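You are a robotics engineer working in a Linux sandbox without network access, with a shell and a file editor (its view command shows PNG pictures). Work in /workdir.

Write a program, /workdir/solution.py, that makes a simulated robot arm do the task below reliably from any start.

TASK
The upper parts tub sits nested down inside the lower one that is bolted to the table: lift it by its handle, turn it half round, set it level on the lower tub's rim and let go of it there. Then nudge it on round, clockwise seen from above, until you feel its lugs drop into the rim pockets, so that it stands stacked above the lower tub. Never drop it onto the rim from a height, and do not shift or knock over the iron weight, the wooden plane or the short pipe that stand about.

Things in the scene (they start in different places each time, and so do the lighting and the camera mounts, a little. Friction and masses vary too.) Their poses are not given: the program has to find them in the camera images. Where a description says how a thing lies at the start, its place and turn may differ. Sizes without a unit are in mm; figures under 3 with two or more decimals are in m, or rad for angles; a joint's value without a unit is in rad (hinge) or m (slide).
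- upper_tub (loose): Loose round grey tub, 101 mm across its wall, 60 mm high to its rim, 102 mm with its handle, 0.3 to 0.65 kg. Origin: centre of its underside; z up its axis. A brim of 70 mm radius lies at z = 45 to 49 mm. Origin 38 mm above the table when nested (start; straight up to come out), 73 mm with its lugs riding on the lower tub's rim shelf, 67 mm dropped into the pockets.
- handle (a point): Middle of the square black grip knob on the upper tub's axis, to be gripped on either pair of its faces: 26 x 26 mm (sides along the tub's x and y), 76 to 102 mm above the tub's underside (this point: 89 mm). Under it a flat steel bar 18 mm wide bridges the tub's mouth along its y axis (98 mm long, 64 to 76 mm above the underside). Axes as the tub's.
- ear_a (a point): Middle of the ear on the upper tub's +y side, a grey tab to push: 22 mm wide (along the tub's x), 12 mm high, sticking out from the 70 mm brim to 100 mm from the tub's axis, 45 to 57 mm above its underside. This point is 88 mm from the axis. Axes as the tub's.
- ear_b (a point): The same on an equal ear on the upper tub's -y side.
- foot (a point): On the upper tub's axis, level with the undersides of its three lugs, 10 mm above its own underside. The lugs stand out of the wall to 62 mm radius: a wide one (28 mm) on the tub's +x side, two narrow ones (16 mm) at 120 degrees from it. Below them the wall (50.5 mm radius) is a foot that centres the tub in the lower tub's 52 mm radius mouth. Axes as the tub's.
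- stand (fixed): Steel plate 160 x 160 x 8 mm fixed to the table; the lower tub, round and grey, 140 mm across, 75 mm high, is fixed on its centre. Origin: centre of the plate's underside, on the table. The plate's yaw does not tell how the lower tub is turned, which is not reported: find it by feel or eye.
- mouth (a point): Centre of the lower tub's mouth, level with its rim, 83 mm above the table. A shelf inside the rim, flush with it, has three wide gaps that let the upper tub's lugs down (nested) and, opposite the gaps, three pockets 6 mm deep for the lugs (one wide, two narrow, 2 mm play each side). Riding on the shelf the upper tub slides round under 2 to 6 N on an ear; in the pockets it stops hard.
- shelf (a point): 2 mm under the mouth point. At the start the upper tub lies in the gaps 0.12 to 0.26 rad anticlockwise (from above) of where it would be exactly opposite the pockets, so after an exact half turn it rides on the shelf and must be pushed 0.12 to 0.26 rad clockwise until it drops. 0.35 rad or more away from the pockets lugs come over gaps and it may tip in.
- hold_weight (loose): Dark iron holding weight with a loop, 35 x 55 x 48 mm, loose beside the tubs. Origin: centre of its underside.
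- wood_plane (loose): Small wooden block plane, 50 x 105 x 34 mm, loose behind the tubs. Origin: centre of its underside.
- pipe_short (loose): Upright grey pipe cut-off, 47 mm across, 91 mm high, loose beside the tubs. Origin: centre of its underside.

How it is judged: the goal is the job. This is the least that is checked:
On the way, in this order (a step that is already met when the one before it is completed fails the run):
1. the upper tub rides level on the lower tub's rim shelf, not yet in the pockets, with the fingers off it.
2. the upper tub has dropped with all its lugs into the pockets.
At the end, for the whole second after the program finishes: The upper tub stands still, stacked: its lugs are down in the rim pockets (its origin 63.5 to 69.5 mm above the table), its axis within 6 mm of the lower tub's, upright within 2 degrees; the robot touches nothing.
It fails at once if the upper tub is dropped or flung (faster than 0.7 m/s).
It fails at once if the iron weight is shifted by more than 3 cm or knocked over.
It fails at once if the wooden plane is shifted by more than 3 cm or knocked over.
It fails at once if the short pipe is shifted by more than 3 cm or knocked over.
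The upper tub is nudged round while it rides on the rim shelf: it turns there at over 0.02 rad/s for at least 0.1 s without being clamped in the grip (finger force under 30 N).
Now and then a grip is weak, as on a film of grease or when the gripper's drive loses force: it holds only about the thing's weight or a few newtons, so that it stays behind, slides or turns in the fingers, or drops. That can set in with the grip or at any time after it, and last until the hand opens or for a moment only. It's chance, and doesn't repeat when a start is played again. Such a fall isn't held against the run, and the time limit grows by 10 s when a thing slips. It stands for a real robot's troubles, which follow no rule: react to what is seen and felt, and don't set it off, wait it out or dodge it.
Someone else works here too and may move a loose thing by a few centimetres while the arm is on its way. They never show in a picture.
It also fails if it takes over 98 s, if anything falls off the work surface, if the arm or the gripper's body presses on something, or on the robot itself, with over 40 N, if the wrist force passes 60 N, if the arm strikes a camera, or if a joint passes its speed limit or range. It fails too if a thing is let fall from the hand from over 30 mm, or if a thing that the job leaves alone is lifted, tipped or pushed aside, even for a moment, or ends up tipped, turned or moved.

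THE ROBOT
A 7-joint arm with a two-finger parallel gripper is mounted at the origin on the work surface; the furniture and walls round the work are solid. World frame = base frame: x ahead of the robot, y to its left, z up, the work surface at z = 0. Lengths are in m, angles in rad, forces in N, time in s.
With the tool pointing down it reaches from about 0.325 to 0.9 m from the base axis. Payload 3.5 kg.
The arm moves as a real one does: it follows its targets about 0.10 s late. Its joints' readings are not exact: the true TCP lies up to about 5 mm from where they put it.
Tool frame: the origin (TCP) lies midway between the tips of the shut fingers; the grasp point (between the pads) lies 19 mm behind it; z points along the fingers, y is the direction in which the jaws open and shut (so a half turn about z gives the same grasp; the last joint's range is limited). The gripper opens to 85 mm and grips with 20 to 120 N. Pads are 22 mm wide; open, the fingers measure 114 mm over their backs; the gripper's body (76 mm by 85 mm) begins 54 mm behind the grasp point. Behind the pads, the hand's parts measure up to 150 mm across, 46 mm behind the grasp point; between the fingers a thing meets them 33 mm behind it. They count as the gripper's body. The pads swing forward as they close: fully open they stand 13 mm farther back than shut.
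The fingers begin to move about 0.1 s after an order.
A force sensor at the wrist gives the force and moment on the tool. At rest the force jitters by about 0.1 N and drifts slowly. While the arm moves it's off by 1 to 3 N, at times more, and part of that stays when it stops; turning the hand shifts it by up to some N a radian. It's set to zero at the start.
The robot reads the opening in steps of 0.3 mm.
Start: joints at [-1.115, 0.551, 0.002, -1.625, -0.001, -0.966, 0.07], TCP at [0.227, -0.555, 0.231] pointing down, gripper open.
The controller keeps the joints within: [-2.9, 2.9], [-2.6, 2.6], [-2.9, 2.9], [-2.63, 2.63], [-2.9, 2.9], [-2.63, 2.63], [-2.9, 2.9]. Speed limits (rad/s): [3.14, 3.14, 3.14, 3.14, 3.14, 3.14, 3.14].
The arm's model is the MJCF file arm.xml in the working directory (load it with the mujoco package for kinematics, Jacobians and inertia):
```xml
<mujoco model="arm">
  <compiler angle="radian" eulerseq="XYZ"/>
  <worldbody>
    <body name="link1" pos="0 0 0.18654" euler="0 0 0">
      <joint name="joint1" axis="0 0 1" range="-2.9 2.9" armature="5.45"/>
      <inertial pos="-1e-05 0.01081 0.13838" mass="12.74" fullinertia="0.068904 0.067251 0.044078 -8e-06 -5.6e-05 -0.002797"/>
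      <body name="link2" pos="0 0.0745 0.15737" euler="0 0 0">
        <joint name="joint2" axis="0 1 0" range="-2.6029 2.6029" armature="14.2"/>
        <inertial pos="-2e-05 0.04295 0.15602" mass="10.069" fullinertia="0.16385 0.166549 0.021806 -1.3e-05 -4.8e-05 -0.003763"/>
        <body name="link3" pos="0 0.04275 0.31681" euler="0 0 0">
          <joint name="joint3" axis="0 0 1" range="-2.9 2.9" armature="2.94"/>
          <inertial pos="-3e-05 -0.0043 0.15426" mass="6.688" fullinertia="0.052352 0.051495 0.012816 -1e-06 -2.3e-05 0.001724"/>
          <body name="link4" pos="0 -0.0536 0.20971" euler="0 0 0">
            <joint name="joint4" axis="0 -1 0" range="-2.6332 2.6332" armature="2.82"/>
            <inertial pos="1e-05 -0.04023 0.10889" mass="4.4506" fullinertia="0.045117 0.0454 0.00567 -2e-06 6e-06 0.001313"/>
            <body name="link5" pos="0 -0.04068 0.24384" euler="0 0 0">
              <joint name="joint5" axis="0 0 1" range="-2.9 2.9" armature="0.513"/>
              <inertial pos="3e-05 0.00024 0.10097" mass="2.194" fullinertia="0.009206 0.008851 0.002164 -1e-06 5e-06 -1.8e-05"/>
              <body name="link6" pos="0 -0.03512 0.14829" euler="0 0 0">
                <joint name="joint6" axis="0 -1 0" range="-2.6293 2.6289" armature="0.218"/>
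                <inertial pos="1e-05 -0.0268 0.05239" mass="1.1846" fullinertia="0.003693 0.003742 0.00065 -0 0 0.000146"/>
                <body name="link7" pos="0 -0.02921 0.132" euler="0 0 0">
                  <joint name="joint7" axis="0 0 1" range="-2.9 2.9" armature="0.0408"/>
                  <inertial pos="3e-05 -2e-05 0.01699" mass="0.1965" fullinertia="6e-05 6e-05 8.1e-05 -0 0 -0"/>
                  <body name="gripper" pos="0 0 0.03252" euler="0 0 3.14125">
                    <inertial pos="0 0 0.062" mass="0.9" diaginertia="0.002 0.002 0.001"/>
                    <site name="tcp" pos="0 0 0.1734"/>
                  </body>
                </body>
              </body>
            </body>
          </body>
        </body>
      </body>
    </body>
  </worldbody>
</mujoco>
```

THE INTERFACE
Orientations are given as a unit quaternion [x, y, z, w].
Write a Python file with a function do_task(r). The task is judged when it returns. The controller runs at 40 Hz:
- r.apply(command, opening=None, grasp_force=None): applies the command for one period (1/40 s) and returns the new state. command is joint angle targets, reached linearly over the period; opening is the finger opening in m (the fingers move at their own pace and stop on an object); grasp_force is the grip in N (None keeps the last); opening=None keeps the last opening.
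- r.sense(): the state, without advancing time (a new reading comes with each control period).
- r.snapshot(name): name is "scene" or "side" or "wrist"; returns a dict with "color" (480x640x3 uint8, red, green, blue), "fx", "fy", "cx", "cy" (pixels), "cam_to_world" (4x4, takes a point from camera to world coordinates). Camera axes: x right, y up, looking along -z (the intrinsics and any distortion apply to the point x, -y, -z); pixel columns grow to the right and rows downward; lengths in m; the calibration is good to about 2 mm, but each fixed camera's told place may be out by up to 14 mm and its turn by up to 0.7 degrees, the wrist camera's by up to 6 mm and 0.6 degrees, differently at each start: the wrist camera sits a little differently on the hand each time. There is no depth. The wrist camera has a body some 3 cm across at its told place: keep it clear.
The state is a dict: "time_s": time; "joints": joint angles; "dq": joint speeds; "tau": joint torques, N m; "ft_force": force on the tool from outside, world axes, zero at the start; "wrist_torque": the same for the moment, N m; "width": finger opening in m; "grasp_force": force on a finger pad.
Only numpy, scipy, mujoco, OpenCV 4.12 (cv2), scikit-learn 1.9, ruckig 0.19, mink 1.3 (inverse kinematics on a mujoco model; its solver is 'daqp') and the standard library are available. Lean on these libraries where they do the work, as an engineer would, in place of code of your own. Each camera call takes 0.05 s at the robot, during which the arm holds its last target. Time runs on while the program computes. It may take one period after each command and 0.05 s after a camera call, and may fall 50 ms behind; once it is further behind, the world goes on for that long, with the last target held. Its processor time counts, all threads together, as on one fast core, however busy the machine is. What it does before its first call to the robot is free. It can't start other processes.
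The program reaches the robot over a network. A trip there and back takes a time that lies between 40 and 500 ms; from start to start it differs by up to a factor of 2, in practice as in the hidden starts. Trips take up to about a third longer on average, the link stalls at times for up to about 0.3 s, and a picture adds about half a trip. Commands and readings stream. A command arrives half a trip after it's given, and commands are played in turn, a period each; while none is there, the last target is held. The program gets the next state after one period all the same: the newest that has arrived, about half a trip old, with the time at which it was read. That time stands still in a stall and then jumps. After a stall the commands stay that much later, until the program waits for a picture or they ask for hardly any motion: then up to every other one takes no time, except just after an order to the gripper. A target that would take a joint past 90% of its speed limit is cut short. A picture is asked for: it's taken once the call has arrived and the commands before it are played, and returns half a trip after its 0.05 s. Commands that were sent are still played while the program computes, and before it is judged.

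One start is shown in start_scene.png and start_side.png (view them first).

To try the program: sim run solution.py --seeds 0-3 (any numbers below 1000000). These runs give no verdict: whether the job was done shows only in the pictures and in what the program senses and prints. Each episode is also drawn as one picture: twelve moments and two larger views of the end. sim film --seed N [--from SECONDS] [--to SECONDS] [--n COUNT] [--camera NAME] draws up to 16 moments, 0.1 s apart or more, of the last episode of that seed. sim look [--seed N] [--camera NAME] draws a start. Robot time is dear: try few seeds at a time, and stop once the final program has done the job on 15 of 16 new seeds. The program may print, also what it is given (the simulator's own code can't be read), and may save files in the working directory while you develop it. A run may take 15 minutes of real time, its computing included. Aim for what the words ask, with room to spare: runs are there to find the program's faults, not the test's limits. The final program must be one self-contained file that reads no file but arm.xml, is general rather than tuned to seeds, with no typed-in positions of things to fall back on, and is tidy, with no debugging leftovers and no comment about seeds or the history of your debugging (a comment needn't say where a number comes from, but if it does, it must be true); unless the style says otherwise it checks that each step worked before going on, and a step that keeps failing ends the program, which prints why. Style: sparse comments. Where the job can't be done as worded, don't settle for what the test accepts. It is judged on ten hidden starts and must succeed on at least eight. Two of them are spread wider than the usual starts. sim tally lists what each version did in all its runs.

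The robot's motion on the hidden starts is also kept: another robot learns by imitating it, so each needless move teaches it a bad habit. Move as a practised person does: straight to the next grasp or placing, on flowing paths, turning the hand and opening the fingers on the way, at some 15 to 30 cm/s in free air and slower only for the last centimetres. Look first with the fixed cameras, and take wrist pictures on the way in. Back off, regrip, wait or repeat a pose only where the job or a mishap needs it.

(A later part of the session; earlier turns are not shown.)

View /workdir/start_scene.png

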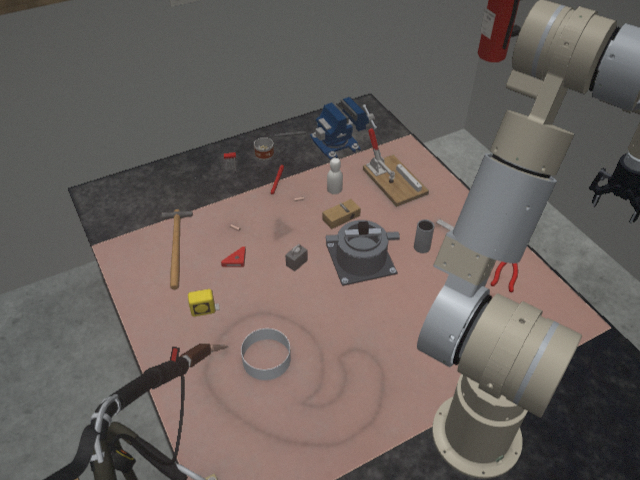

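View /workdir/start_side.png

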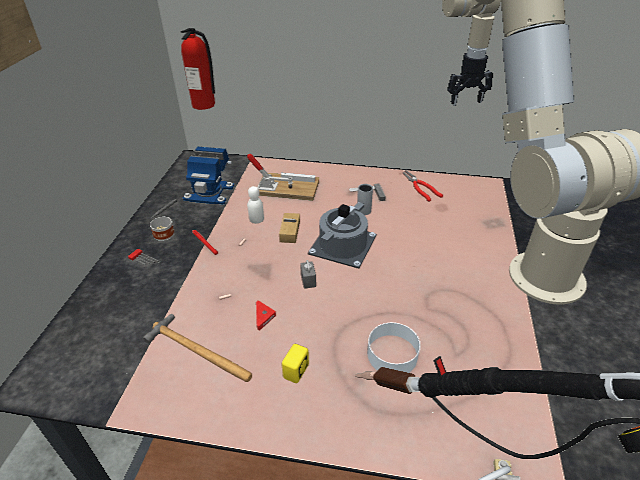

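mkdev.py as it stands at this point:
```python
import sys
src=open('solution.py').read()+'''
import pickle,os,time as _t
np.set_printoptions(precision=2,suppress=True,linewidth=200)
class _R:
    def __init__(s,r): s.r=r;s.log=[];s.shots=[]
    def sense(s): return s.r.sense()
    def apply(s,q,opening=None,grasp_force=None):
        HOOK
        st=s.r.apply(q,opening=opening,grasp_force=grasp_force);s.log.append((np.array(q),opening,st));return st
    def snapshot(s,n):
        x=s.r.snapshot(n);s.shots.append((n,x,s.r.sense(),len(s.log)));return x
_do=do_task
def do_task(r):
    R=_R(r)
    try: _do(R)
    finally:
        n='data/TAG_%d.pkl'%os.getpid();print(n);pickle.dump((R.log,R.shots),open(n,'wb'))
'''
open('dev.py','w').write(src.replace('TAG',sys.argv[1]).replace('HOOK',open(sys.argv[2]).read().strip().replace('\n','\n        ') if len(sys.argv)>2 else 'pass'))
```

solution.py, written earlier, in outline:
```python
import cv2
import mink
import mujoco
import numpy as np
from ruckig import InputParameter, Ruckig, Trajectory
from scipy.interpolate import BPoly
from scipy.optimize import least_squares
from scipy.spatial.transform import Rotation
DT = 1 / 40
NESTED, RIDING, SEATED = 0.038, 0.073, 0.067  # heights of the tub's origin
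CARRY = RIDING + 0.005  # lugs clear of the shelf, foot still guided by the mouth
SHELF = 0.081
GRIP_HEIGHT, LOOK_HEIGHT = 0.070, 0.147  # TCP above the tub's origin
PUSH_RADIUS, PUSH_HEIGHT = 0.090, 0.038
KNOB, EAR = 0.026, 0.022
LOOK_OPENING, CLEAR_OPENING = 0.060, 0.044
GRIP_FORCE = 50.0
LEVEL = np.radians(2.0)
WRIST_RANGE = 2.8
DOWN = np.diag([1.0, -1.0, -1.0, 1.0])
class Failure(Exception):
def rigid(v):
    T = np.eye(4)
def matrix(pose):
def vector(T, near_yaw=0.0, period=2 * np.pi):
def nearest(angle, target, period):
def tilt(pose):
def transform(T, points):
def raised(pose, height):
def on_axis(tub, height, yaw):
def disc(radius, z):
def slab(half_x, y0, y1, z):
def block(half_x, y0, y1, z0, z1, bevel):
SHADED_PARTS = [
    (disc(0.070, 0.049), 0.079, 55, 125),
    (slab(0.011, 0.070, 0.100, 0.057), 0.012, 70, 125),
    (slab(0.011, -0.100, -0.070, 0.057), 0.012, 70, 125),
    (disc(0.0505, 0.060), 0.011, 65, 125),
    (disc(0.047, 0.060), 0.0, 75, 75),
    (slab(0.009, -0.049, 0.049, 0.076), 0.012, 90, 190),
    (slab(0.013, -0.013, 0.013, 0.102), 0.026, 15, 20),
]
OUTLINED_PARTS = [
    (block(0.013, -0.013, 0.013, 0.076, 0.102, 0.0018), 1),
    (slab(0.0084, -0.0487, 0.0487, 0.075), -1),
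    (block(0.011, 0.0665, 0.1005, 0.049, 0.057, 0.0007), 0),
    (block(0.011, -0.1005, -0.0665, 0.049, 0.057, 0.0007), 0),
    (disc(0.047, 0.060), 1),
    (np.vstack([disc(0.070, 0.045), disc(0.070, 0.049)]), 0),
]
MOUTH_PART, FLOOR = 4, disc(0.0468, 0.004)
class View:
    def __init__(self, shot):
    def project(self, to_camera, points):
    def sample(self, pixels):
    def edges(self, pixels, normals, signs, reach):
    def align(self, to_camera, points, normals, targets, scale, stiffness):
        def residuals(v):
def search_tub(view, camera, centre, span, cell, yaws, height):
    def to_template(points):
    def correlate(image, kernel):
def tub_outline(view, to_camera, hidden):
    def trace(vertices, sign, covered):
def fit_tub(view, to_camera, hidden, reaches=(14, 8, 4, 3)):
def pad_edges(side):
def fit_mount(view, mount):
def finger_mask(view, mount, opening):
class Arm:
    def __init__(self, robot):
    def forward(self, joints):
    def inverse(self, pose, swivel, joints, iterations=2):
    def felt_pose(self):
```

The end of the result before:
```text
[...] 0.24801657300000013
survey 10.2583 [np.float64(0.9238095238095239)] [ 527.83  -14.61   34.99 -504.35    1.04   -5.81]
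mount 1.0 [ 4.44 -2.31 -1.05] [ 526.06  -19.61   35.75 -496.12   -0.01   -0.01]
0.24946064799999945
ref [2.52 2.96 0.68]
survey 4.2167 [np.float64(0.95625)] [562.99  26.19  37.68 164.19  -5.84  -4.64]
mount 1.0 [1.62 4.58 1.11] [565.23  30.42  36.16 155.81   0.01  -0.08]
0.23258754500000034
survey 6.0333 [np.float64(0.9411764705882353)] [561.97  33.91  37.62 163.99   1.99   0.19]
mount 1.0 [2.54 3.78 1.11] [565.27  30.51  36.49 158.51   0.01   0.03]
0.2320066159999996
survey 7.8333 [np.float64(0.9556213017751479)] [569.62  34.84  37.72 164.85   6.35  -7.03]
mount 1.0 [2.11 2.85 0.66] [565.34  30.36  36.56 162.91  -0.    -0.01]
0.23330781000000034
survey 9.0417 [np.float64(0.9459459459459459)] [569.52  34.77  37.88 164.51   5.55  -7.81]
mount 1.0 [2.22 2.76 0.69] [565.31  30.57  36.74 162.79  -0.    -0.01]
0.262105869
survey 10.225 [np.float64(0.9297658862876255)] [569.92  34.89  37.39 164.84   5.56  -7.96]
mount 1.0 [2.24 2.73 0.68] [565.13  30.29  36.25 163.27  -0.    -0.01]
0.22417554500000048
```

```bash
cd /workdir; python mkdev.py a; sim run dev.py --seeds 0-1
cat > /tmp/plot.py <<'E'
import sys;sys.path.insert(0,'/workdir')
from solution import *
import pickle
m=mujoco.MjModel.from_xml_path('/workdir/arm.xml');D=mujoco.MjData(m)
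def fk(q):
    D.qpos[:]=q;mujoco.mj_kinematics(m,D);T=np.eye(4);T[:3,:3]=D.site_xmat[0].reshape(3,3);T[:3,3]=D.site_xpos[0];return vector(T@DOWN)
log,shots=pickle.load(open(sys.argv[1],'rb'));a,b,k=float(sys.argv[2]),float(sys.argv[3]),int(sys.argv[4])
np.set_printoptions(precision=1,suppress=True,linewidth=200,floatmode='fixed',sign=' ')
for q,o,s in log[::k]:
    if a<=s['time_s']<=b:
        c,p=fk(q),fk(s['joints']);R=matrix(p)[:3,:3]
        print('%.2f'%s['time_s'],c[:3]*1e3,'%.2f'%c[3],p[:3]*1e3,'%.2f'%p[3],'F',s['ft_force']@R,'M',np.round(s['wrist_torque']@R*100).astype(int),'o%.0f w%.1f g%.0f'%(o*1e3,s['width']*1e3,s['grasp_force']))
E
```

```text
seed 0: ran (20.97 s, 0.25 s of it while the program computed)
  peaks (forces smoothed over 0.04 s; joint_speed as a share of its limit): {'wrist_N': 18.07, 'joint_speed': 0.58}
  printed:
    coarse [(np.float64(0.6430025268425377), array([ 0.53,  0.05,  0.04, -0.26,  0.  ,  0.  ])), (np.float64(0.44789457137538646), array([ 0.54,  0.07,  0.04, -0.26,  0.  ,  0.  ]))]
    survey 4.6583 [np.float64(0.9121621621621622)] [ 550.51   41.18   38.63 -216.72   -1.33    2.09]
    mount 1.0 [ 3.06 -1.94  2.13] [ 549.42   45.15   36.36 -224.6    -0.07   -0.  ]
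    track 7.425 0.8874172185430463 [ 0.25  0.37  0.71 -3.06  1.9  -0.55]
    track 12.575 0.8973607038123167 [  0.78  -0.25   0.75  -2.41   1.08 -14.08]
    track 18.325 0.9334916864608076 [-0.16  1.36 -0.2  11.13 -4.76  1.78]
    track 19.5667 0.987460815047022 [ 0.56  1.32 -0.8  11.79 -2.3   1.13]
    data/a_1297.pkl
seed 1: ran (18.06 s, 0.34 s of it while the program computed)
  peaks (forces smoothed over 0.04 s; joint_speed as a share of its limit): {'wrist_N': 14.29, 'joint_speed': 0.55}
  printed:
    coarse [(np.float64(0.6406667545295275), array([0.56, 0.04, 0.04, 0.26, 0.  , 0.  ])), (np.float64(0.6388117951586811), array([0.56, 0.03, 0.04, 0.26, 0.  , 0.  ]))]
    survey 4.65 [np.float64(0.9363057324840764)] [563.25  25.97  37.7  164.99  -5.58  -4.96]
    mount 1.0 [1.57 4.7  1.16] [565.32  30.33  36.11 157.    -0.02   0.03]
    track 7.3917 0.9207920792079208 [ 0.26  0.21  0.61 -2.49  1.23  2.17]
    track 12.5 0.8979591836734694 [  0.46  -0.15   0.9   -4.57  -1.64 -12.47]
    track 15.325 0.9370629370629371 [   1.22   -6.72   11.17 -107.66 -116.17 -103.97]
    track 16.5833 0.9813084112149533 [   2.33   -7.08   10.69 -112.6  -116.58 -103.43]
    data/a_1296.pkl
seed 0 drawn, picture: /workdir/pics/film_13_0.png
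seed 1 drawn, picture: /workdir/pics/film_13_1.png
2 run
```

```bash
cd /workdir; python /tmp/plot.py data/a_1297.pkl 5.5 14.3 4;python /tmp/plot.py data/a_1297.pkl 14.3 19 2; echo; python /tmp/plot.py data/a_1296.pkl 11 16 3
```

View /workdir/pics/film_13_1.png

```text
5.54 [ 549.4   45.2  112.2] 1.35 [ 548.3   46.9  158.9] 1.34 F [-4.2  0.8  0.5] M [-1 14  5] o44 w43.9 g0
5.60 [ 549.4   45.2  107.1] 1.35 [ 548.8   45.8  149.7] 1.34 F [-4.0  1.3  0.3] M [  3  14   4] o44 w43.9 g0
5.74 [ 549.4   45.2  106.4] 1.35 [ 549.3   44.9  128.2] 1.35 F [-4.4  0.9  0.6] M [  4  12   3] o44 w43.9 g0
5.84 [ 549.4   45.2  106.4] 1.35 [ 548.8   44.9  114.8] 1.35 F [-4.4  0.7 -0.9] M [  3  13   4] o0 w43.9 g0
5.93 [ 549.4   45.2  106.4] 1.35 [ 548.4   44.8  107.4] 1.35 F [-4.1  0.9 -0.6] M [  3  14   5] o0 w43.9 g0
6.02 [ 549.4   45.2  106.4] 1.35 [ 548.9   44.9  105.7] 1.35 F [-3.9  1.4 -0.3] M [  4  14   6] o0 w43.9 g0
6.10 [ 549.4   45.2  106.4] 1.35 [ 549.7   45.0  106.2] 1.35 F [-3.7  1.2 -0.2] M [  2  11   4] o0 w43.3 g0
6.22 [ 549.4   45.2  106.4] 1.35 [ 549.8   45.0  106.7] 1.35 F [-3.0  2.4  8.0] M [ 28 -10  10] o0 w25.9 g11
6.34 [ 549.4   45.2  106.7] 1.35 [ 550.0   45.1  106.8] 1.35 F [-3.3  1.3 -0.7] M [-5  2  4] o0 w25.3 g50
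6.44 [ 549.4   45.2  110.1] 1.35 [ 550.0   45.1  106.8] 1.35 F [-3.2  1.5  1.2] M [-5  2  4] o0 w25.3 g50
6.54 [ 549.4   45.2  118.5] 1.35 [ 550.0   45.1  106.8] 1.35 F [-3.3  1.4  1.8] M [-8  3  5] o0 w25.3 g50
6.63 [ 549.4   45.2  128.4] 1.35 [ 550.0   45.1  106.8] 1.35 F [-3.2  1.3  1.8] M [-9  3  4] o0 w25.3 g50
6.74 [ 549.4   45.2  138.1] 1.35 [ 549.0   45.0  107.2] 1.35 F [-4.1  0.7 -6.3] M [-60   1   5] o0 w25.3 g49
6.84 [ 549.4   45.2  144.7] 1.35 [ 549.0   45.0  113.1] 1.35 F [-3.6 -1.9 -6.3] M [-77  -8   4] o0 w25.3 g49
6.92 [ 549.4   45.2  146.3] 1.35 [ 549.0   45.0  122.0] 1.35 F [-3.6  0.1 -4.5] M [-45  -1   4] o0 w25.3 g50
7.46 [ 549.4   45.2  146.4] 1.35 [ 549.1   45.1  146.3] 1.35 F [-4.2  0.9 -3.8] M [-2 12  4] o0 w25.3 g50
7.56 [ 549.4   45.2  146.4] 1.33 [ 549.1   45.0  146.2] 1.35 F [-4.2  0.8 -3.7] M [-1 12  5] o0 w25.3 g50
7.67 [ 549.4   45.2  146.4] 1.29 [ 549.1   45.0  146.2] 1.35 F [-4.1  0.9 -4.0] M [-1 13  3] o0 w25.3 g50
7.78 [ 549.4   45.2  146.4] 1.22 [ 549.2   45.1  146.2] 1.34 F [-4.0  0.9 -3.9] M [  0  13   4] o0 w25.3 g50
7.88 [ 549.4   45.2  146.4] 1.11 [ 549.2   45.0  146.3] 1.33 F [-3.9  1.0 -3.5] M [  2  14   5] o0 w25.3 g50
7.95 [ 549.4   45.2  146.4] 0.96 [ 549.2   45.1  146.3] 1.31 F [-4.1  1.3 -3.6] M [  3  13   5] o0 w25.3 g50
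8.07 [ 549.4   45.2  146.4] 0.80 [ 549.2   45.1  146.3] 1.25 F [-3.9  1.4 -3.7] M [  3  14   4] o0 w25.3 g50
8.18 [ 549.4   45.2  146.4] 0.63 [ 549.2   45.1  146.3] 1.14 F [-4.0  1.4 -3.6] M [  2  12   5] o0 w25.3 g50
8.28 [ 549.4   45.2  146.4] 0.46 [ 549.2   45.1  146.3] 1.01 F [-3.9  0.4 -3.5] M [  1  12   5] o0 w25.3 g50
8.38 [ 549.4   45.2  146.4] 0.29 [ 549.2   45.1  146.3] 0.85 F [-4.7  0.1 -3.7] M [  1  13   4] o0 w25.3 g50
8.46 [ 549.4   45.2  146.4] 0.12 [ 549.2   45.1  146.3] 0.71 F [-4.0  0.1 -3.4] M [-2 12  3] o0 w25.3 g50
8.57 [ 549.4   45.2  146.4] -0.05 [ 549.2   45.1  146.3] 0.51 F [-3.5 -0.7 -4.4] M [  0  11   2] o0 w25.3 g50
8.67 [ 549.4   45.2  146.4] -0.22 [ 549.2   45.1  146.3] 0.37 F [-3.4 -1.0 -4.4] M [-1 10  4] o0 w25.3 g50
8.77 [ 549.4   45.2  146.4] -0.39 [ 549.2   45.1  146.3] 0.20 F [-2.0 -1.0 -3.8] M [ 0  7  3] o0 w25.3 g50
8.82 [ 549.4   45.2  146.4] -0.56 [ 549.3   45.1  146.3] 0.12 F [-2.6 -0.4 -4.3] M [ 0  4  4] o0 w25.3 g50
8.97 [ 549.4   45.2  146.4] -0.73 [ 549.3   45.1  146.3] -0.15 F [-1.9 -1.7 -2.8] M [-2  6  2] o0 w25.3 g50
9.06 [ 549.4   45.2  146.4] -0.90 [ 549.6   45.2  146.3] -0.29 F [-0.9 -0.2 -3.9] M [ 28 -18   4] o0 w25.3 g50
9.16 [ 549.4   45.2  146.4] -1.07 [ 549.6   45.3  146.4] -0.46 F [-0.8  0.5 -3.6] M [29 -5  4] o0 w25.3 g50
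9.26 [ 549.4   45.2  146.4] -1.24 [ 549.7   45.3  146.4] -0.63 F [-0.7  0.1 -3.4] M [23 -3  3] o0 w25.3 g50
9.38 [ 549.4   45.2  146.4] -1.41 [ 550.0   45.4  146.4] -0.83 F [-0.7  1.1 -3.2] M [ 36  10   1] o0 w25.3 g50
9.45 [ 549.4   45.2  146.4] -1.56 [ 549.7   45.4  146.4] -0.96 F [-1.2  1.0 -3.2] M [ 43  18   7] o0 w25.3 g50
9.55 [ 549.4   45.2  146.4] -1.67 [ 549.9   45.4  146.5] -1.13 F [-0.8  1.3 -4.0] M [ 34  13   4] o0 w25.3 g50
9.68 [ 549.4   45.2  146.4] -1.74 [ 550.2   45.3  146.5] -1.34 F [ 0.4  3.4 -3.2] M [ 49  20   2] o0 w25.3 g50
9.78 [ 549.4   45.2  146.4] -1.78 [ 550.1   45.4  146.5] -1.48 F [-0.9  2.1 -3.8] M [ 38  29   5] o0 w25.3 g50
9.86 [ 549.4   45.2  146.4] -1.79 [ 550.0   45.4  146.5] -1.59 F [-0.7  0.8 -3.4] M [ 25  29   5] o0 w25.3 g50
9.97 [ 549.4   45.2  146.3] -1.80 [ 550.0   45.2  146.5] -1.70 F [-0.1  0.9 -4.0] M [ 24  11   2] o0 w25.3 g50
10.07 [ 549.4   45.2  145.2] -1.80 [ 549.9   45.1  146.5] -1.76 F [-0.2  1.9 -3.8] M [ 26   0   2] o0 w25.3 g50
10.13 [ 549.4   45.2  143.2] -1.80 [ 549.9   45.1  146.5] -1.78 F [-0.2  2.3 -3.9] M [ 24   1   2] o0 w25.3 g50
10.27 [ 549.4   45.2  141.5] -1.80 [ 549.9   45.1  146.5] -1.79 F [ 0.4  2.0 -3.8] M [24 -2  2] o0 w25.3 g50
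10.34 [ 549.4   45.2  141.4] -1.80 [ 549.9   45.1  146.3] -1.80 F [ 0.3  1.8 -3.1] M [14  2 -1] o0 w25.3 g50
10.46 [ 549.4   45.2  141.4] -1.80 [ 549.9   45.1  144.6] -1.80 F [-0.3  2.2 -3.1] M [ 25   8   1] o0 w25.3 g50
10.56 [ 549.4   45.2  141.4] -1.80 [ 549.9   45.2  142.7] -1.80 F [-0.3  2.6 -2.7] M [ 35  11   1] o0 w25.3 g50
10.67 [ 549.4   45.2  141.4] -1.80 [ 549.9   45.0  142.0] -1.80 F [ 0.7  1.2  5.0] M [19 10 -1] o0 w25.3 g51
10.74 [ 549.4   45.2  141.4] -1.80 [ 549.9   45.0  142.0] -1.80 F [-0.1  0.6  5.8] M [  6  28   2] o0 w25.3 g51
10.88 [ 549.4   45.2  141.4] -1.80 [ 549.9   45.0  142.0] -1.80 F [ 0.2  0.6  6.3] M [ 10  19   0] o0 w25.3 g51
10.97 [ 549.4   45.2  141.3] -1.80 [ 549.9   45.0  142.0] -1.80 F [ 0.2  0.6  6.2] M [  8  21   0] o0 w25.3 g51
11.04 [ 549.4   45.2  140.6] -1.80 [ 549.9   45.0  142.0] -1.80 F [ 0.1  0.6  6.2] M [  8  22   0] o0 w25.3 g51
11.17 [ 549.4   45.2  140.4] -1.80 [ 549.9   45.0  142.0] -1.80 F [ 0.2  0.5  6.2] M [  8  22   0] o0 w25.3 g51
11.27 [ 549.4   45.2  140.4] -1.80 [ 549.9   45.0  142.0] -1.80 F [ 0.2  0.6  6.1] M [ 9 20 -1] o0 w25.3 g51
11.36 [ 549.4   45.2  140.4] -1.80 [ 549.9   45.0  142.0] -1.80 F [ 0.2 -0.2  8.3] M [-6 21  1] o0 w25.3 g51
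11.47 [ 549.4   45.2  140.4] -1.80 [ 549.9   45.0  141.9] -1.80 F [ 0.0 -1.4 13.1] M [-26  25   0] o0 w25.3 g52
11.56 [ 549.4   45.2  140.4] -1.80 [ 549.9   45.0  141.9] -1.80 F [ 0.1 -1.5 13.2] M [-28  24   1] o0 w25.3 g52
11.67 [ 549.4   45.2  140.4] -1.80 [ 549.9   45.0  141.9] -1.80 F [ 0.2 -1.5 13.1] M [-29  23   1] o0 w25.3 g52
11.76 [ 549.4   45.2  140.4] -1.80 [ 549.9   45.0  141.9] -1.80 F [ 0.0 -1.5 13.2] M [-28  24   0] o44 w25.3 g52
11.84 [ 549.4   45.2  140.4] -1.80 [ 549.9   45.0  141.9] -1.80 F [ 0.1 -1.5 13.1] M [-29  24   0] o44 w25.3 g52
11.97 [ 549.4   45.2  140.4] -1.80 [ 549.9   45.0  141.9] -1.80 F [ 0.0 -1.5 13.1] M [-28  24   1] o44 w25.3 g52
12.06 [ 549.4   45.2  140.4] -1.80 [ 549.9   45.0  141.9] -1.80 F [ 0.0 -1.4 13.1] M [-29  24   0] o44 w25.3 g52
12.18 [ 549.4   45.2  140.4] -1.80 [ 549.2   45.0  140.4] -1.80 F [ 0.2  1.1 -0.8] M [ 4  1 -1] o44 w36.1 g0
12.68 [ 549.6   45.8  140.4] -1.80 [ 549.2   45.0  140.3] -1.80 F [ 0.1  1.2 -0.1] M [ 6  1  1] o44 w43.9 g0
12.78 [ 551.2   50.4  140.5] -1.80 [ 549.2   45.1  140.2] -1.80 F [-0.1  1.2 -0.1] M [ 5  1  0] o44 w43.9 g0
12.85 [ 554.9   61.4  140.7] -1.80 [ 549.2   45.1  140.3] -1.80 F [-0.0  1.3  0.0] M [ 5  1  0] o44 w43.9 g0
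12.93 [ 560.2   77.2  141.0] -1.80 [ 549.2   45.1  140.2] -1.80 F [ 0.0  1.3 -0.0] M [ 5  1  0] o44 w43.9 g0
13.07 [ 566.0   94.3  141.3] -1.80 [ 550.3   48.3  140.1] -1.80 F [-0.4  1.8 -0.0] M [ 6  4 -1] o44 w43.9 g0
13.15 [ 571.7  111.4  141.4] -1.80 [ 551.4   51.1  140.4] -1.80 F [ 1.8  1.7 -0.2] M [  5 -11  -1] o44 w43.9 g0
13.28 [ 577.3  127.9  138.6] -1.80 [ 557.2   67.7  140.9] -1.80 F [ 0.5  0.9 -0.8] M [ 5 -4  0] o44 w43.9 g0
13.37 [ 578.2  130.8  123.6] -1.80 [ 562.5   83.4  141.0] -1.80 F [ 0.1  1.5 -0.5] M [ 6  0  1] o44 w43.9 g0
13.48 [ 578.3  130.8  113.8] -1.80 [ 569.0  103.9  141.1] -1.80 F [ 0.0  0.5 -0.1] M [ 4  1  0] o44 w43.9 g0
13.54 [ 578.3  130.8  110.4] -1.80 [ 572.3  113.8  141.0] -1.80 F [-0.4  1.0 -0.3] M [ 5  0  0] o44 w43.9 g0
13.68 [ 578.4  130.7  110.1] -1.80 [ 579.7  133.1  133.4] -1.79 F [-2.3  2.0  1.6] M [  9  18   0] o44 w43.9 g0
13.78 [ 579.1  130.5  110.1] -1.81 [ 577.2  131.4  117.6] -1.80 F [ 1.1  1.3 -0.2] M [ 7 -4 -1] o44 w43.9 g0
13.85 [ 579.8  130.3  110.1] -1.82 [ 575.9  131.0  110.4] -1.80 F [ 0.2  0.7 -0.6] M [ 3  1  1] o44 w43.9 g0
13.97 [ 580.4  130.1  110.1] -1.82 [ 577.6  130.9  109.2] -1.80 F [ 0.3  0.8  0.8] M [ 6  0 -1] o44 w43.9 g0
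14.08 [ 581.1  129.8  110.1] -1.83 [ 578.1  130.6  109.7] -1.80 F [ 0.1  0.9  0.2] M [ 3  1  0] o44 w43.9 g0
14.16 [ 581.7  129.6  110.1] -1.84 [ 578.9  130.4  110.1] -1.81 F [ 0.2  0.4 -0.5] M [-8 -3  1] o44 w43.9 g0
14.27 [ 582.4  129.3  110.1] -1.85 [ 579.9  130.4  110.5] -1.82 F [ 0.5  0.2 -0.7] M [-9  0  0] o44 w43.9 g0
14.32 [ 582.7  129.2  110.1] -1.85 [ 580.5  130.3  110.8] -1.82 F [ 0.2  0.4 -0.4] M [-9  1  0] o44 w43.9 g0
14.38 [ 583.0  129.1  110.1] -1.85 [ 580.8  130.3  110.7] -1.83 F [ 0.2  0.1  0.2] M [-21   7   0] o44 w43.9 g1
14.43 [ 583.4  128.9  110.1] -1.86 [ 580.9  130.2  110.6] -1.83 F [ 0.0 -0.5  0.8] M [-33   7   1] o44 w43.9 g1
14.48 [ 583.7  128.8  110.1] -1.86 [ 581.1  130.1  110.5] -1.83 F [-0.1 -1.0  1.6] M [-38   8   0] o44 w43.9 g1
14.53 [ 584.0  128.7  110.1] -1.87 [ 581.5  130.0  110.4] -1.84 F [-0.4 -0.6  1.5] M [-35  14   0] o44 w43.9 g1
14.56 [ 584.4  128.6  110.1] -1.87 [ 581.8  129.9  110.4] -1.84 F [-0.4 -0.6  0.9] M [-32  16  -1] o44 w43.9 g1
14.60 [ 584.7  128.4  110.1] -1.87 [ 582.2  129.8  110.3] -1.84 F [-0.7 -0.4  0.7] M [-31  18  -1] o44 w43.9 g1
14.66 [ 585.0  128.3  110.1] -1.88 [ 582.6  129.7  110.2] -1.85 F [-0.7 -0.4  0.3] M [-28  21   0] o44 w43.9 g1
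14.71 [ 585.3  128.2  110.1] -1.88 [ 582.9  129.5  110.1] -1.85 F [-0.8 -0.3  0.2] M [-25  21  -1] o44 w43.9 g1
14.78 [ 585.7  128.0  110.1] -1.89 [ 583.4  129.2  110.1] -1.86 F [-0.8  0.2  0.1] M [-19  19  -1] o44 w43.9 g1
14.83 [ 586.0  127.9  110.1] -1.89 [ 583.7  129.0  110.0] -1.86 F [-0.5  0.0 -0.2] M [-19  17  -1] o44 w43.9 g1
14.88 [ 586.3  127.7  110.1] -1.89 [ 583.9  128.8  110.0] -1.87 F [-0.7 -0.3 -0.3] M [-28  24  -2] o44 w43.9 g1
14.93 [ 586.6  127.6  110.1] -1.90 [ 584.1  128.8  110.0] -1.87 F [-0.9 -0.6 -0.2] M [-34  24   0] o44 w43.9 g1
14.97 [ 586.9  127.5  110.1] -1.90 [ 584.2  128.7  110.0] -1.87 F [-1.3 -1.2 -0.1] M [-41  28  -1] o44 w43.9 g1
15.03 [ 587.3  127.3  110.1] -1.90 [ 584.5  128.6  109.9] -1.88 F [-1.3 -1.5 -0.0] M [-46  30  -1] o44 w43.9 g1
15.04 [ 587.6  127.2  110.1] -1.91 [ 584.6  128.6  109.9] -1.88 F [-1.2 -1.6 -0.0] M [-46  29  -1] o44 w43.9 g1
15.09 [ 587.9  127.0  110.1] -1.91 [ 585.0  128.5  109.9] -1.88 F [-1.3 -1.5  0.1] M [-43  29   0] o44 w43.9 g1
15.18 [ 588.2  126.9  110.1] -1.92 [ 585.7  128.2  110.0] -1.89 F [-1.2 -1.3 -0.2] M [-43  29  -2] o44 w43.9 g1
15.22 [ 588.5  126.7  110.1] -1.92 [ 586.0  128.1  110.0] -1.89 F [-1.3 -1.1 -0.2] M [-40  28  -1] o44 w43.9 g1
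15.28 [ 588.9  126.6  110.1] -1.92 [ 586.4  127.9  110.0] -1.90 F [-1.2 -0.9 -0.5] M [-40  29  -2] o44 w43.9 g1
15.32 [ 589.2  126.4  110.1] -1.93 [ 586.7  127.8  110.0] -1.90 F [-1.2 -1.1 -0.6] M [-39  28  -1] o44 w43.9 g1
15.38 [ 589.5  126.3  110.1] -1.93 [ 587.1  127.6  110.0] -1.90 F [-0.8 -1.1 -0.5] M [-41  27  -3] o44 w43.9 g1
15.43 [ 589.8  126.1  110.1] -1.94 [ 587.4  127.4  110.0] -1.91 F [-1.3 -0.8 -0.5] M [-40  28  -2] o44 w43.9 g1
15.47 [ 590.1  126.0  110.1] -1.94 [ 587.8  127.2  110.1] -1.91 F [-1.0 -1.0 -0.6] M [-40  27  -1] o44 w43.9 g1
15.53 [ 590.4  125.8  110.1] -1.94 [ 588.2  126.9  110.1] -1.92 F [ 0.1 -0.2 -0.6] M [-9  3  0] o44 w43.9 g0
15.58 [ 590.8  125.7  110.1] -1.95 [ 589.1  126.2  110.3] -1.92 F [ 0.4  1.8 -0.3] M [ 5  1  0] o44 w43.9 g0
15.63 [ 591.1  125.5  110.1] -1.95 [ 589.6  125.7  110.4] -1.92 F [-0.1  2.1 -0.2] M [ 4  1  1] o44 w43.9 g0
15.68 [ 591.4  125.3  110.1] -1.96 [ 589.6  125.6  110.3] -1.93 F [-0.1  1.3  0.2] M [-9  0  1] o44 w43.9 g0
15.73 [ 591.7  125.2  110.1] -1.96 [ 589.5  125.5  110.3] -1.93 F [-0.1  0.7  1.0] M [-23   1   2] o44 w43.9 g1
15.78 [ 592.0  125.0  110.1] -1.96 [ 589.6  125.4  110.3] -1.94 F [-0.1 -0.1  1.1] M [-34   2   2] o44 w43.9 g1
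15.82 [ 592.3  124.8  110.1] -1.97 [ 589.8  125.3  110.3] -1.94 F [ 0.3 -0.3  1.2] M [-34  -3   2] o44 w43.9 g1
15.87 [ 592.6  124.7  110.1] -1.97 [ 590.0  125.2  110.2] -1.94 F [ 0.1 -0.7  1.5] M [-41  -2   1] o44 w43.9 g1
15.93 [ 592.9  124.5  110.1] -1.97 [ 590.5  125.0  110.2] -1.95 F [ 0.2 -0.5  1.2] M [-37  -5   2] o44 w43.9 g1
15.97 [ 593.2  124.4  110.1] -1.98 [ 590.8  124.9  110.2] -1.95 F [ 0.2 -0.5  1.2] M [-36  -5   3] o44 w43.9 g1
15.99 [ 593.6  124.2  110.1] -1.98 [ 591.0  124.8  110.2] -1.95 F [ 0.5 -0.7  1.5] M [-37  -5   3] o44 w43.9 g1
16.04 [ 593.9  124.0  110.1] -1.99 [ 591.3  124.7  110.2] -1.96 F [ 0.8 -0.1  1.4] M [-34  -6   3] o44 w43.9 g1
16.10 [ 594.2  123.8  110.1] -1.99 [ 591.7  124.5  110.2] -1.96 F [ 0.3 -0.5  1.7] M [-39  -6   3] o44 w43.9 g1
16.18 [ 594.5  123.7  110.1] -1.99 [ 592.1  124.4  110.2] -1.97 F [ 0.2 -1.0  1.9] M [-51   5   2] o44 w43.9 g1
16.23 [ 594.8  123.5  110.1] -2.00 [ 592.3  124.4  110.2] -1.97 F [ 0.0 -2.0  2.6] M [-69   7   2] o44 w43.9 g2
16.28 [ 595.1  123.3  110.1] -2.00 [ 592.3  124.3  110.1] -1.97 F [ 0.4 -2.7  3.0] M [-83   0   3] o44 w43.9 g2
16.32 [ 595.4  123.1  110.1] -2.01 [ 592.4  124.3  110.1] -1.98 F [ 0.5 -3.4  3.4] M [-95  -1   5] o44 w43.9 g2
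16.36 [ 595.7  123.0  110.1] -2.01 [ 592.4  124.2  110.0] -1.98 F [ 0.7 -3.8  3.6] M [-107   -3    5] o44 w43.9 g3
16.40 [ 596.0  122.8  110.1] -2.01 [ 592.4  124.2  110.0] -1.98 F [ 0.9 -4.8  3.8] M [-122   -4    5] o44 w43.9 g3
16.48 [ 596.3  122.6  110.1] -2.02 [ 592.4  124.1  109.9] -1.99 F [ 0.3 -5.5  4.3] M [-147    1    6] o44 w43.9 g4
16.53 [ 596.6  122.4  110.1] -2.02 [ 592.4  124.1  109.8] -1.99 F [ 0.3 -6.5  4.7] M [-162   -1    8] o44 w43.9 g4
16.58 [ 596.9  122.3  110.1] -2.03 [ 592.4  124.1  109.7] -2.00 F [ 0.3 -7.1  5.0] M [-177    0    8] o44 w43.9 g4
16.62 [ 597.2  122.1  110.1] -2.03 [ 592.3  124.0  109.7] -2.00 F [ 0.4 -7.7  5.2] M [-188    0    9] o44 w43.9 g5
16.67 [ 597.5  121.9  110.1] -2.03 [ 592.3  124.0  109.6] -2.00 F [ 0.2 -8.4  5.6] M [-200    0    9] o44 w43.9 g5
16.73 [ 597.8  121.7  110.1] -2.04 [ 592.3  124.0  109.6] -2.01 F [ 0.2 -9.2  5.6] M [-216   -1   10] o44 w43.9 g5
16.78 [ 598.0  121.6  110.1] -2.04 [ 592.2  123.9  109.5] -2.01 F [ 0.5 -9.9  5.9] M [-230   -2   11] o44 w43.9 g6
16.83 [ 598.0  121.6  110.1] -2.04 [ 592.2  123.9  109.4] -2.01 F [  0.4 -10.5   6.2] M [-246   -3   10] o44 w43.9 g6
16.88 [ 598.0  121.6  110.1] -2.04 [ 592.2  123.8  109.4] -2.02 F [  0.5 -10.8   6.7] M [-257   -2   11] o44 w43.9 g6
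16.91 [ 598.0  121.6  110.1] -2.04 [ 592.2  123.8  109.3] -2.02 F [  0.7 -11.1   6.8] M [-266   -3   11] o44 w43.9 g7
16.95 [ 598.0  121.6  110.1] -2.04 [ 592.2  123.8  109.3] -2.02 F [  0.9 -11.8   6.9] M [-277   -4   11] o44 w43.9 g7
17.01 [ 598.0  121.6  110.1] -2.04 [ 592.2  123.7  109.2] -2.03 F [  1.0 -12.5   7.5] M [-295   -5   13] o44 w43.9 g7
17.06 [ 598.0  121.6  110.1] -2.04 [ 592.2  123.6  109.1] -2.03 F [  0.7 -13.4   8.0] M [-309   -5   14] o44 w43.9 g8
17.12 [ 598.0  121.6  110.1] -2.04 [ 592.1  123.6  109.1] -2.04 F [  0.6 -14.3   8.4] M [-326   -3   14] o44 w43.9 g8
17.18 [ 598.0  121.6  110.1] -2.04 [ 592.1  123.6  109.0] -2.04 F [  0.7 -14.5   8.3] M [-328   -6   14] o44 w43.9 g8
17.23 [ 598.0  121.6  110.1] -2.04 [ 592.1  123.6  109.0] -2.04 F [  0.9 -14.3   8.2] M [-326   -7   15] o44 w43.9 g8
17.27 [ 598.0  121.6  110.1] -2.04 [ 592.1  123.6  109.0] -2.04 F [  0.8 -14.4   8.1] M [-325   -7   15] o44 w43.9 g8
17.33 [ 598.0  121.6  110.1] -2.04 [ 592.1  123.6  109.0] -2.04 F [  0.9 -14.4   8.1] M [-325   -7   14] o44 w43.9 g8
17.38 [ 597.9  121.6  110.1] -2.04 [ 592.1  123.6  109.0] -2.04 F [  0.9 -14.3   8.2] M [-326   -6   14] o44 w43.9 g8
17.43 [ 597.8  121.7  110.1] -2.04 [ 592.1  123.6  109.0] -2.04 F [  0.9 -14.3   8.1] M [-326   -8   15] o44 w43.9 g8
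17.48 [ 597.2  122.0  110.1] -2.03 [ 592.1  123.6  109.0] -2.04 F [  0.8 -14.4   8.1] M [-325   -7   15] o44 w43.9 g8
17.52 [ 596.4  122.5  110.1] -2.02 [ 592.1  123.6  109.0] -2.04 F [  0.9 -14.4   8.1] M [-325   -7   13] o44 w43.9 g8
17.57 [ 595.5  123.0  110.1] -2.01 [ 592.1  123.6  109.0] -2.04 F [  1.0 -14.4   8.1] M [-326   -7   14] o44 w43.9 g8
17.63 [ 594.6  123.5  110.1] -2.00 [ 592.1  123.6  109.0] -2.04 F [  0.9 -14.3   8.0] M [-325   -6   14] o44 w43.9 g8
17.68 [ 593.7  124.0  110.1] -1.99 [ 592.1  123.6  109.0] -2.04 F [  1.0 -14.5   8.1] M [-326   -6   14] o44 w43.9 g8
17.72 [ 592.9  124.5  110.1] -1.97 [ 592.1  123.6  109.0] -2.04 F [  0.6 -14.7   8.1] M [-325   -4   14] o44 w43.9 g8
17.77 [ 592.0  125.0  110.1] -1.96 [ 592.2  123.7  109.0] -2.03 F [  0.3 -14.5   8.2] M [-324    5   13] o44 w43.9 g8
17.80 [ 591.3  125.4  110.1] -1.95 [ 592.2  123.7  109.0] -2.03 F [ -0.7 -13.7   8.9] M [-314   22   10] o44 w43.9 g8
17.85 [ 591.0  125.5  110.1] -1.95 [ 592.3  123.9  109.0] -2.02 F [ -1.1 -11.9   7.8] M [-277   25    9] o44 w43.9 g7
17.90 [ 591.0  125.5  110.1] -1.95 [ 592.4  124.1  109.1] -2.01 F [-0.8 -9.3  6.7] M [-224   18    7] o44 w43.9 g5
18.38 [ 591.0  125.5  110.2] -1.95 [ 591.7  125.6  110.0] -1.95 F [ 0.5  1.7 -0.1] M [ 6 -2  0] o44 w43.9 g0
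18.38 [ 591.0  125.5  110.8] -1.95 [ 591.7  125.6  110.0] -1.95 F [ 0.5  1.7 -0.1] M [ 6 -2  0] o44 w43.9 g0
18.48 [ 591.0  125.5  112.5] -1.95 [ 591.5  125.6  110.0] -1.95 F [ 0.6  1.8 -0.1] M [ 6  0  0] o44 w43.9 g0
18.53 [ 591.0  125.5  115.7] -1.95 [ 591.4  125.6  110.0] -1.95 F [ 0.5  1.8  0.1] M [ 7 -1 -1] o44 w43.9 g0
18.58 [ 591.0  125.5  120.6] -1.95 [ 591.4  125.6  110.1] -1.95 F [ 0.5  1.8  0.0] M [ 6 -2 -1] o44 w43.9 g0
18.63 [ 591.0  125.5  127.2] -1.95 [ 591.3  125.6  110.1] -1.95 F [ 0.5  1.8 -0.3] M [ 5 -1  0] o44 w43.9 g0
18.68 [ 591.0  125.5  135.0] -1.95 [ 591.3  125.6  110.1] -1.95 F [ 0.4  1.7 -0.2] M [ 6  0  0] o44 w43.9 g0
18.74 [ 591.0  125.5  143.3] -1.95 [ 590.9  125.6  110.5] -1.95 F [ 0.4  1.7 -0.3] M [ 6  1  0] o44 w43.9 g0
18.79 [ 591.0  125.5  151.8] -1.95 [ 590.1  125.3  111.6] -1.95 F [ 0.1  1.7 -0.5] M [ 6  1  0] o44 w43.9 g0
18.84 [ 591.0  125.5  159.9] -1.95 [ 589.5  125.2  114.0] -1.95 F [ 0.1  1.2 -1.1] M [ 5 -1  1] o44 w43.9 g0
18.88 [ 591.0  125.5  167.0] -1.95 [ 589.5  125.2  117.2] -1.95 F [-0.1  1.8 -0.9] M [ 7  1  0] o44 w43.9 g0
18.93 [ 591.0  125.5  172.7] -1.95 [ 589.9  125.3  122.7] -1.95 F [-0.3  1.7 -1.3] M [ 6  1  0] o44 w43.9 g0
18.97 [ 591.0  125.5  176.6] -1.95 [ 590.1  125.3  127.1] -1.95 F [ 0.0  1.5 -1.2] M [ 6  0  0] o44 w43.9 g0

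11.03 [ 565.3   30.3  140.6] -1.41 [ 565.3   30.4  141.7] -1.41 F [-1.9 -2.6  5.9] M [-41  33   1] o0 w25.3 g51
11.09 [ 565.3   30.3  140.1] -1.41 [ 565.3   30.4  141.7] -1.41 F [-1.8 -2.6  5.8] M [-42  32   0] o0 w25.3 g51
11.17 [ 565.3   30.3  140.1] -1.41 [ 565.3   30.4  141.7] -1.41 F [-1.7 -2.5  5.9] M [-42  32   0] o0 w25.3 g51
11.25 [ 565.3   30.3  140.1] -1.41 [ 565.3   30.4  141.7] -1.41 F [-1.9 -2.6  5.9] M [-41  33   1] o0 w25.3 g51
11.32 [ 565.3   30.3  140.1] -1.41 [ 565.3   30.4  141.7] -1.41 F [-2.0 -2.9  6.6] M [-49  35   0] o0 w25.3 g51
11.39 [ 565.3   30.3  140.1] -1.41 [ 565.3   30.3  141.6] -1.41 F [-2.5 -3.8 11.0] M [-63  46   1] o0 w25.3 g52
11.47 [ 565.3   30.3  140.1] -1.41 [ 565.3   30.3  141.6] -1.41 F [-3.0 -4.5 12.6] M [-75  57   1] o0 w25.3 g52
11.57 [ 565.3   30.3  140.1] -1.41 [ 565.3   30.3  141.6] -1.41 F [-2.8 -4.6 12.5] M [-75  53   2] o0 w25.3 g52
11.61 [ 565.3   30.3  140.1] -1.41 [ 565.3   30.3  141.6] -1.41 F [-2.8 -4.6 12.6] M [-74  53   0] o0 w25.3 g52
11.71 [ 565.3   30.3  140.1] -1.41 [ 565.3   30.3  141.6] -1.41 F [-2.8 -4.5 12.6] M [-74  52   0] o0 w25.3 g52
11.76 [ 565.3   30.3  140.1] -1.41 [ 565.3   30.3  141.6] -1.41 F [-2.8 -4.5 12.6] M [-74  52   1] o44 w25.3 g52
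11.85 [ 565.3   30.3  140.1] -1.41 [ 565.3   30.3  141.6] -1.41 F [-2.7 -4.5 12.6] M [-76  53  -1] o44 w25.3 g52
11.94 [ 565.3   30.3  140.1] -1.41 [ 565.3   30.3  141.6] -1.41 F [-2.7 -4.6 12.6] M [-75  52   1] o44 w25.3 g52
12.00 [ 565.3   30.3  140.1] -1.41 [ 565.3   30.3  141.6] -1.41 F [-2.6 -4.5 12.5] M [-74  52   1] o44 w25.3 g52
12.08 [ 565.3   30.3  140.1] -1.41 [ 565.6   30.3  141.4] -1.41 F [-0.3 -0.4 -0.2] M [-5  4  0] o44 w26.8 g0
12.55 [ 565.3   30.3  140.1] -1.41 [ 565.8   30.1  140.2] -1.41 F [-0.0 -0.1  0.5] M [ 2  0  0] o44 w43.9 g0
12.62 [ 565.3   31.0  140.1] -1.41 [ 565.7   30.2  140.2] -1.41 F [-0.3 -0.1  0.5] M [ 1  0  0] o44 w43.9 g0
12.72 [ 565.1   34.1  140.2] -1.41 [ 565.7   30.1  140.2] -1.41 F [-0.2 -0.3  0.6] M [ 1 -1  0] o44 w43.9 g0
12.77 [ 564.7   40.8  140.3] -1.41 [ 565.7   30.2  140.2] -1.41 F [-0.3 -0.4  0.6] M [ 0  1  0] o44 w43.9 g0
12.89 [ 564.1   51.3  140.6] -1.41 [ 565.7   30.1  140.2] -1.41 F [-0.2 -0.1  0.4] M [ 0 -1  0] o44 w43.9 g0
12.97 [ 563.3   64.1  140.8] -1.42 [ 565.7   30.2  140.2] -1.41 F [-0.1 -0.1  0.4] M [ 1  0  0] o44 w43.9 g0
13.04 [ 562.5   77.6  141.1] -1.42 [ 565.6   31.4  140.2] -1.42 F [ 0.5 -0.3  0.6] M [-1 -5 -1] o44 w43.9 g0
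13.12 [ 561.7   91.1  141.3] -1.42 [ 565.3   36.7  140.2] -1.42 F [ 0.5  0.1  0.4] M [ 1 -5  0] o44 w43.9 g0
13.20 [ 561.0  104.5  141.2] -1.42 [ 564.3   45.7  140.2] -1.42 F [ 0.5 -0.2  0.7] M [ 2 -4 -2] o44 w43.9 g0
13.28 [ 560.2  117.4  138.4] -1.42 [ 563.1   58.0  140.3] -1.42 F [-0.1  0.4 -0.1] M [ 0 -1 -1] o44 w43.9 g0
13.36 [ 560.0  120.3  126.9] -1.42 [ 562.5   73.5  140.9] -1.42 F [ 0.0  0.2  0.1] M [ 3  2  0] o44 w43.9 g0
13.40 [ 560.0  120.3  117.7] -1.42 [ 562.1   81.1  141.1] -1.41 F [ 0.5 -0.1 -0.1] M [ 2  1  0] o44 w43.9 g0
13.47 [ 560.0  120.3  112.3] -1.42 [ 561.4   93.2  141.3] -1.42 F [ 0.7 -0.4  0.3] M [ 2  1  0] o44 w43.9 g0
13.56 [ 560.0  120.3  110.3] -1.42 [ 560.6  109.9  140.9] -1.42 F [ 0.4 -0.3  1.3] M [ 1  2  0] o44 w43.9 g0
13.63 [ 560.0  120.3  110.0] -1.42 [ 561.3  121.5  136.2] -1.41 F [-1.9  0.4  1.6] M [ 3 16 -1] o44 w43.9 g0
13.70 [ 560.4  120.4  110.0] -1.42 [ 560.5  123.9  126.3] -1.42 F [-8.5 -5.0 10.2] M [-112  152  -18] o44 w43.9 g5
13.76 [ 560.4  120.4  110.0] -1.42 [ 558.1  124.0  117.7] -1.42 F [-11.5  -3.6   9.9] M [-108  235  -33] o44 w43.9 g7
13.88 [ 560.4  120.4  110.0] -1.42 [ 558.3  124.2  109.1] -1.42 F [-9.2 -0.9  7.6] M [-40 183 -25] o44 w43.9 g5
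13.94 [ 560.4  120.4  110.0] -1.42 [ 558.6  124.2  108.3] -1.42 F [-7.5 -1.4  5.6] M [-35 144 -19] o44 w43.9 g4
14.02 [ 560.4  120.4  110.0] -1.42 [ 558.8  123.9  108.5] -1.42 F [-7.2 -1.3  6.1] M [-38 141 -20] o44 w43.9 g4
14.07 [ 560.4  120.4  110.0] -1.42 [ 558.9  124.0  108.4] -1.42 F [-7.3 -1.3  6.3] M [-37 138 -18] o44 w43.9 g4
14.18 [ 560.4  120.4  110.0] -1.42 [ 558.9  123.9  108.4] -1.42 F [-7.0 -1.1  6.4] M [-38 138 -19] o44 w43.9 g4
14.24 [ 560.4  120.4  110.0] -1.42 [ 558.9  123.9  108.4] -1.42 F [-7.4 -1.3  6.3] M [-38 139 -19] o44 w43.9 g4
14.30 [ 560.4  120.4  110.0] -1.42 [ 558.8  124.0  108.4] -1.42 F [-7.2 -1.3  6.1] M [-38 140 -18] o44 w43.9 g4
14.39 [ 560.2  120.3  110.0] -1.42 [ 558.9  123.9  108.4] -1.42 F [-7.2 -1.4  6.2] M [-38 139 -18] o44 w43.9 g4
14.44 [ 559.1  120.2  110.0] -1.41 [ 558.8  123.9  108.4] -1.42 F [-7.3 -1.5  6.0] M [-37 138 -20] o44 w43.9 g4
14.52 [ 557.6  120.1  110.0] -1.39 [ 558.9  123.9  108.4] -1.42 F [-7.3 -1.5  6.2] M [-37 140 -20] o44 w43.9 g4
14.61 [ 556.1  119.9  110.0] -1.37 [ 558.8  123.9  108.4] -1.42 F [-7.3 -1.5  6.2] M [-39 140 -20] o44 w43.9 g4
14.70 [ 554.6  119.8  110.0] -1.36 [ 558.9  124.0  108.4] -1.42 F [-7.5 -1.4  6.4] M [-44 144 -19] o44 w43.9 g4
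14.77 [ 553.1  119.6  110.0] -1.34 [ 558.7  124.1  108.3] -1.41 F [-8.4 -0.7  6.3] M [-30 161 -20] o44 w43.9 g4
14.84 [ 552.4  119.5  110.0] -1.33 [ 558.2  123.9  108.4] -1.40 F [-8.3  0.9  6.0] M [  3 157 -19] o44 w43.9 g4
15.34 [ 552.4  119.5  110.0] -1.33 [ 552.0  119.4  109.5] -1.33 F [-0.1  0.2 -0.4] M [ 2  1  0] o44 w43.9 g0
15.39 [ 552.4  119.5  110.7] -1.33 [ 552.1  119.5  109.6] -1.33 F [-0.1  0.1 -0.1] M [ 2  2  0] o44 w43.9 g0
15.48 [ 552.4  119.5  113.8] -1.33 [ 552.2  119.4  109.7] -1.33 F [ 0.1  0.2 -0.1] M [ 1  0  0] o44 w43.9 g0
15.53 [ 552.4  119.5  120.5] -1.33 [ 552.2  119.4  109.8] -1.33 F [-0.1  0.1 -0.2] M [ 2  1  0] o44 w43.9 g0
15.61 [ 552.4  119.5  130.9] -1.33 [ 552.2  119.5  109.8] -1.33 F [-0.1  0.1 -0.3] M [ 1  2 -1] o44 w43.9 g0
15.71 [ 552.4  119.5  143.2] -1.33 [ 552.3  119.5  110.0] -1.33 F [-0.1 -0.2 -0.4] M [ 1  1  0] o44 w43.9 g0
15.79 [ 552.4  119.5  155.8] -1.33 [ 552.2  119.5  110.8] -1.33 F [-0.2  0.2 -0.7] M [ 3  2  0] o44 w43.9 g0
15.83 [ 552.4  119.5  166.9] -1.33 [ 551.6  119.3  111.9] -1.33 F [-0.0 -0.2 -1.0] M [ 1  1 -1] o44 w43.9 g0
15.91 [ 552.4  119.5  174.8] -1.33 [ 551.2  119.2  117.1] -1.33 F [-0.2 -0.0 -1.1] M [ 1  1 -1] o44 w43.9 g0
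```

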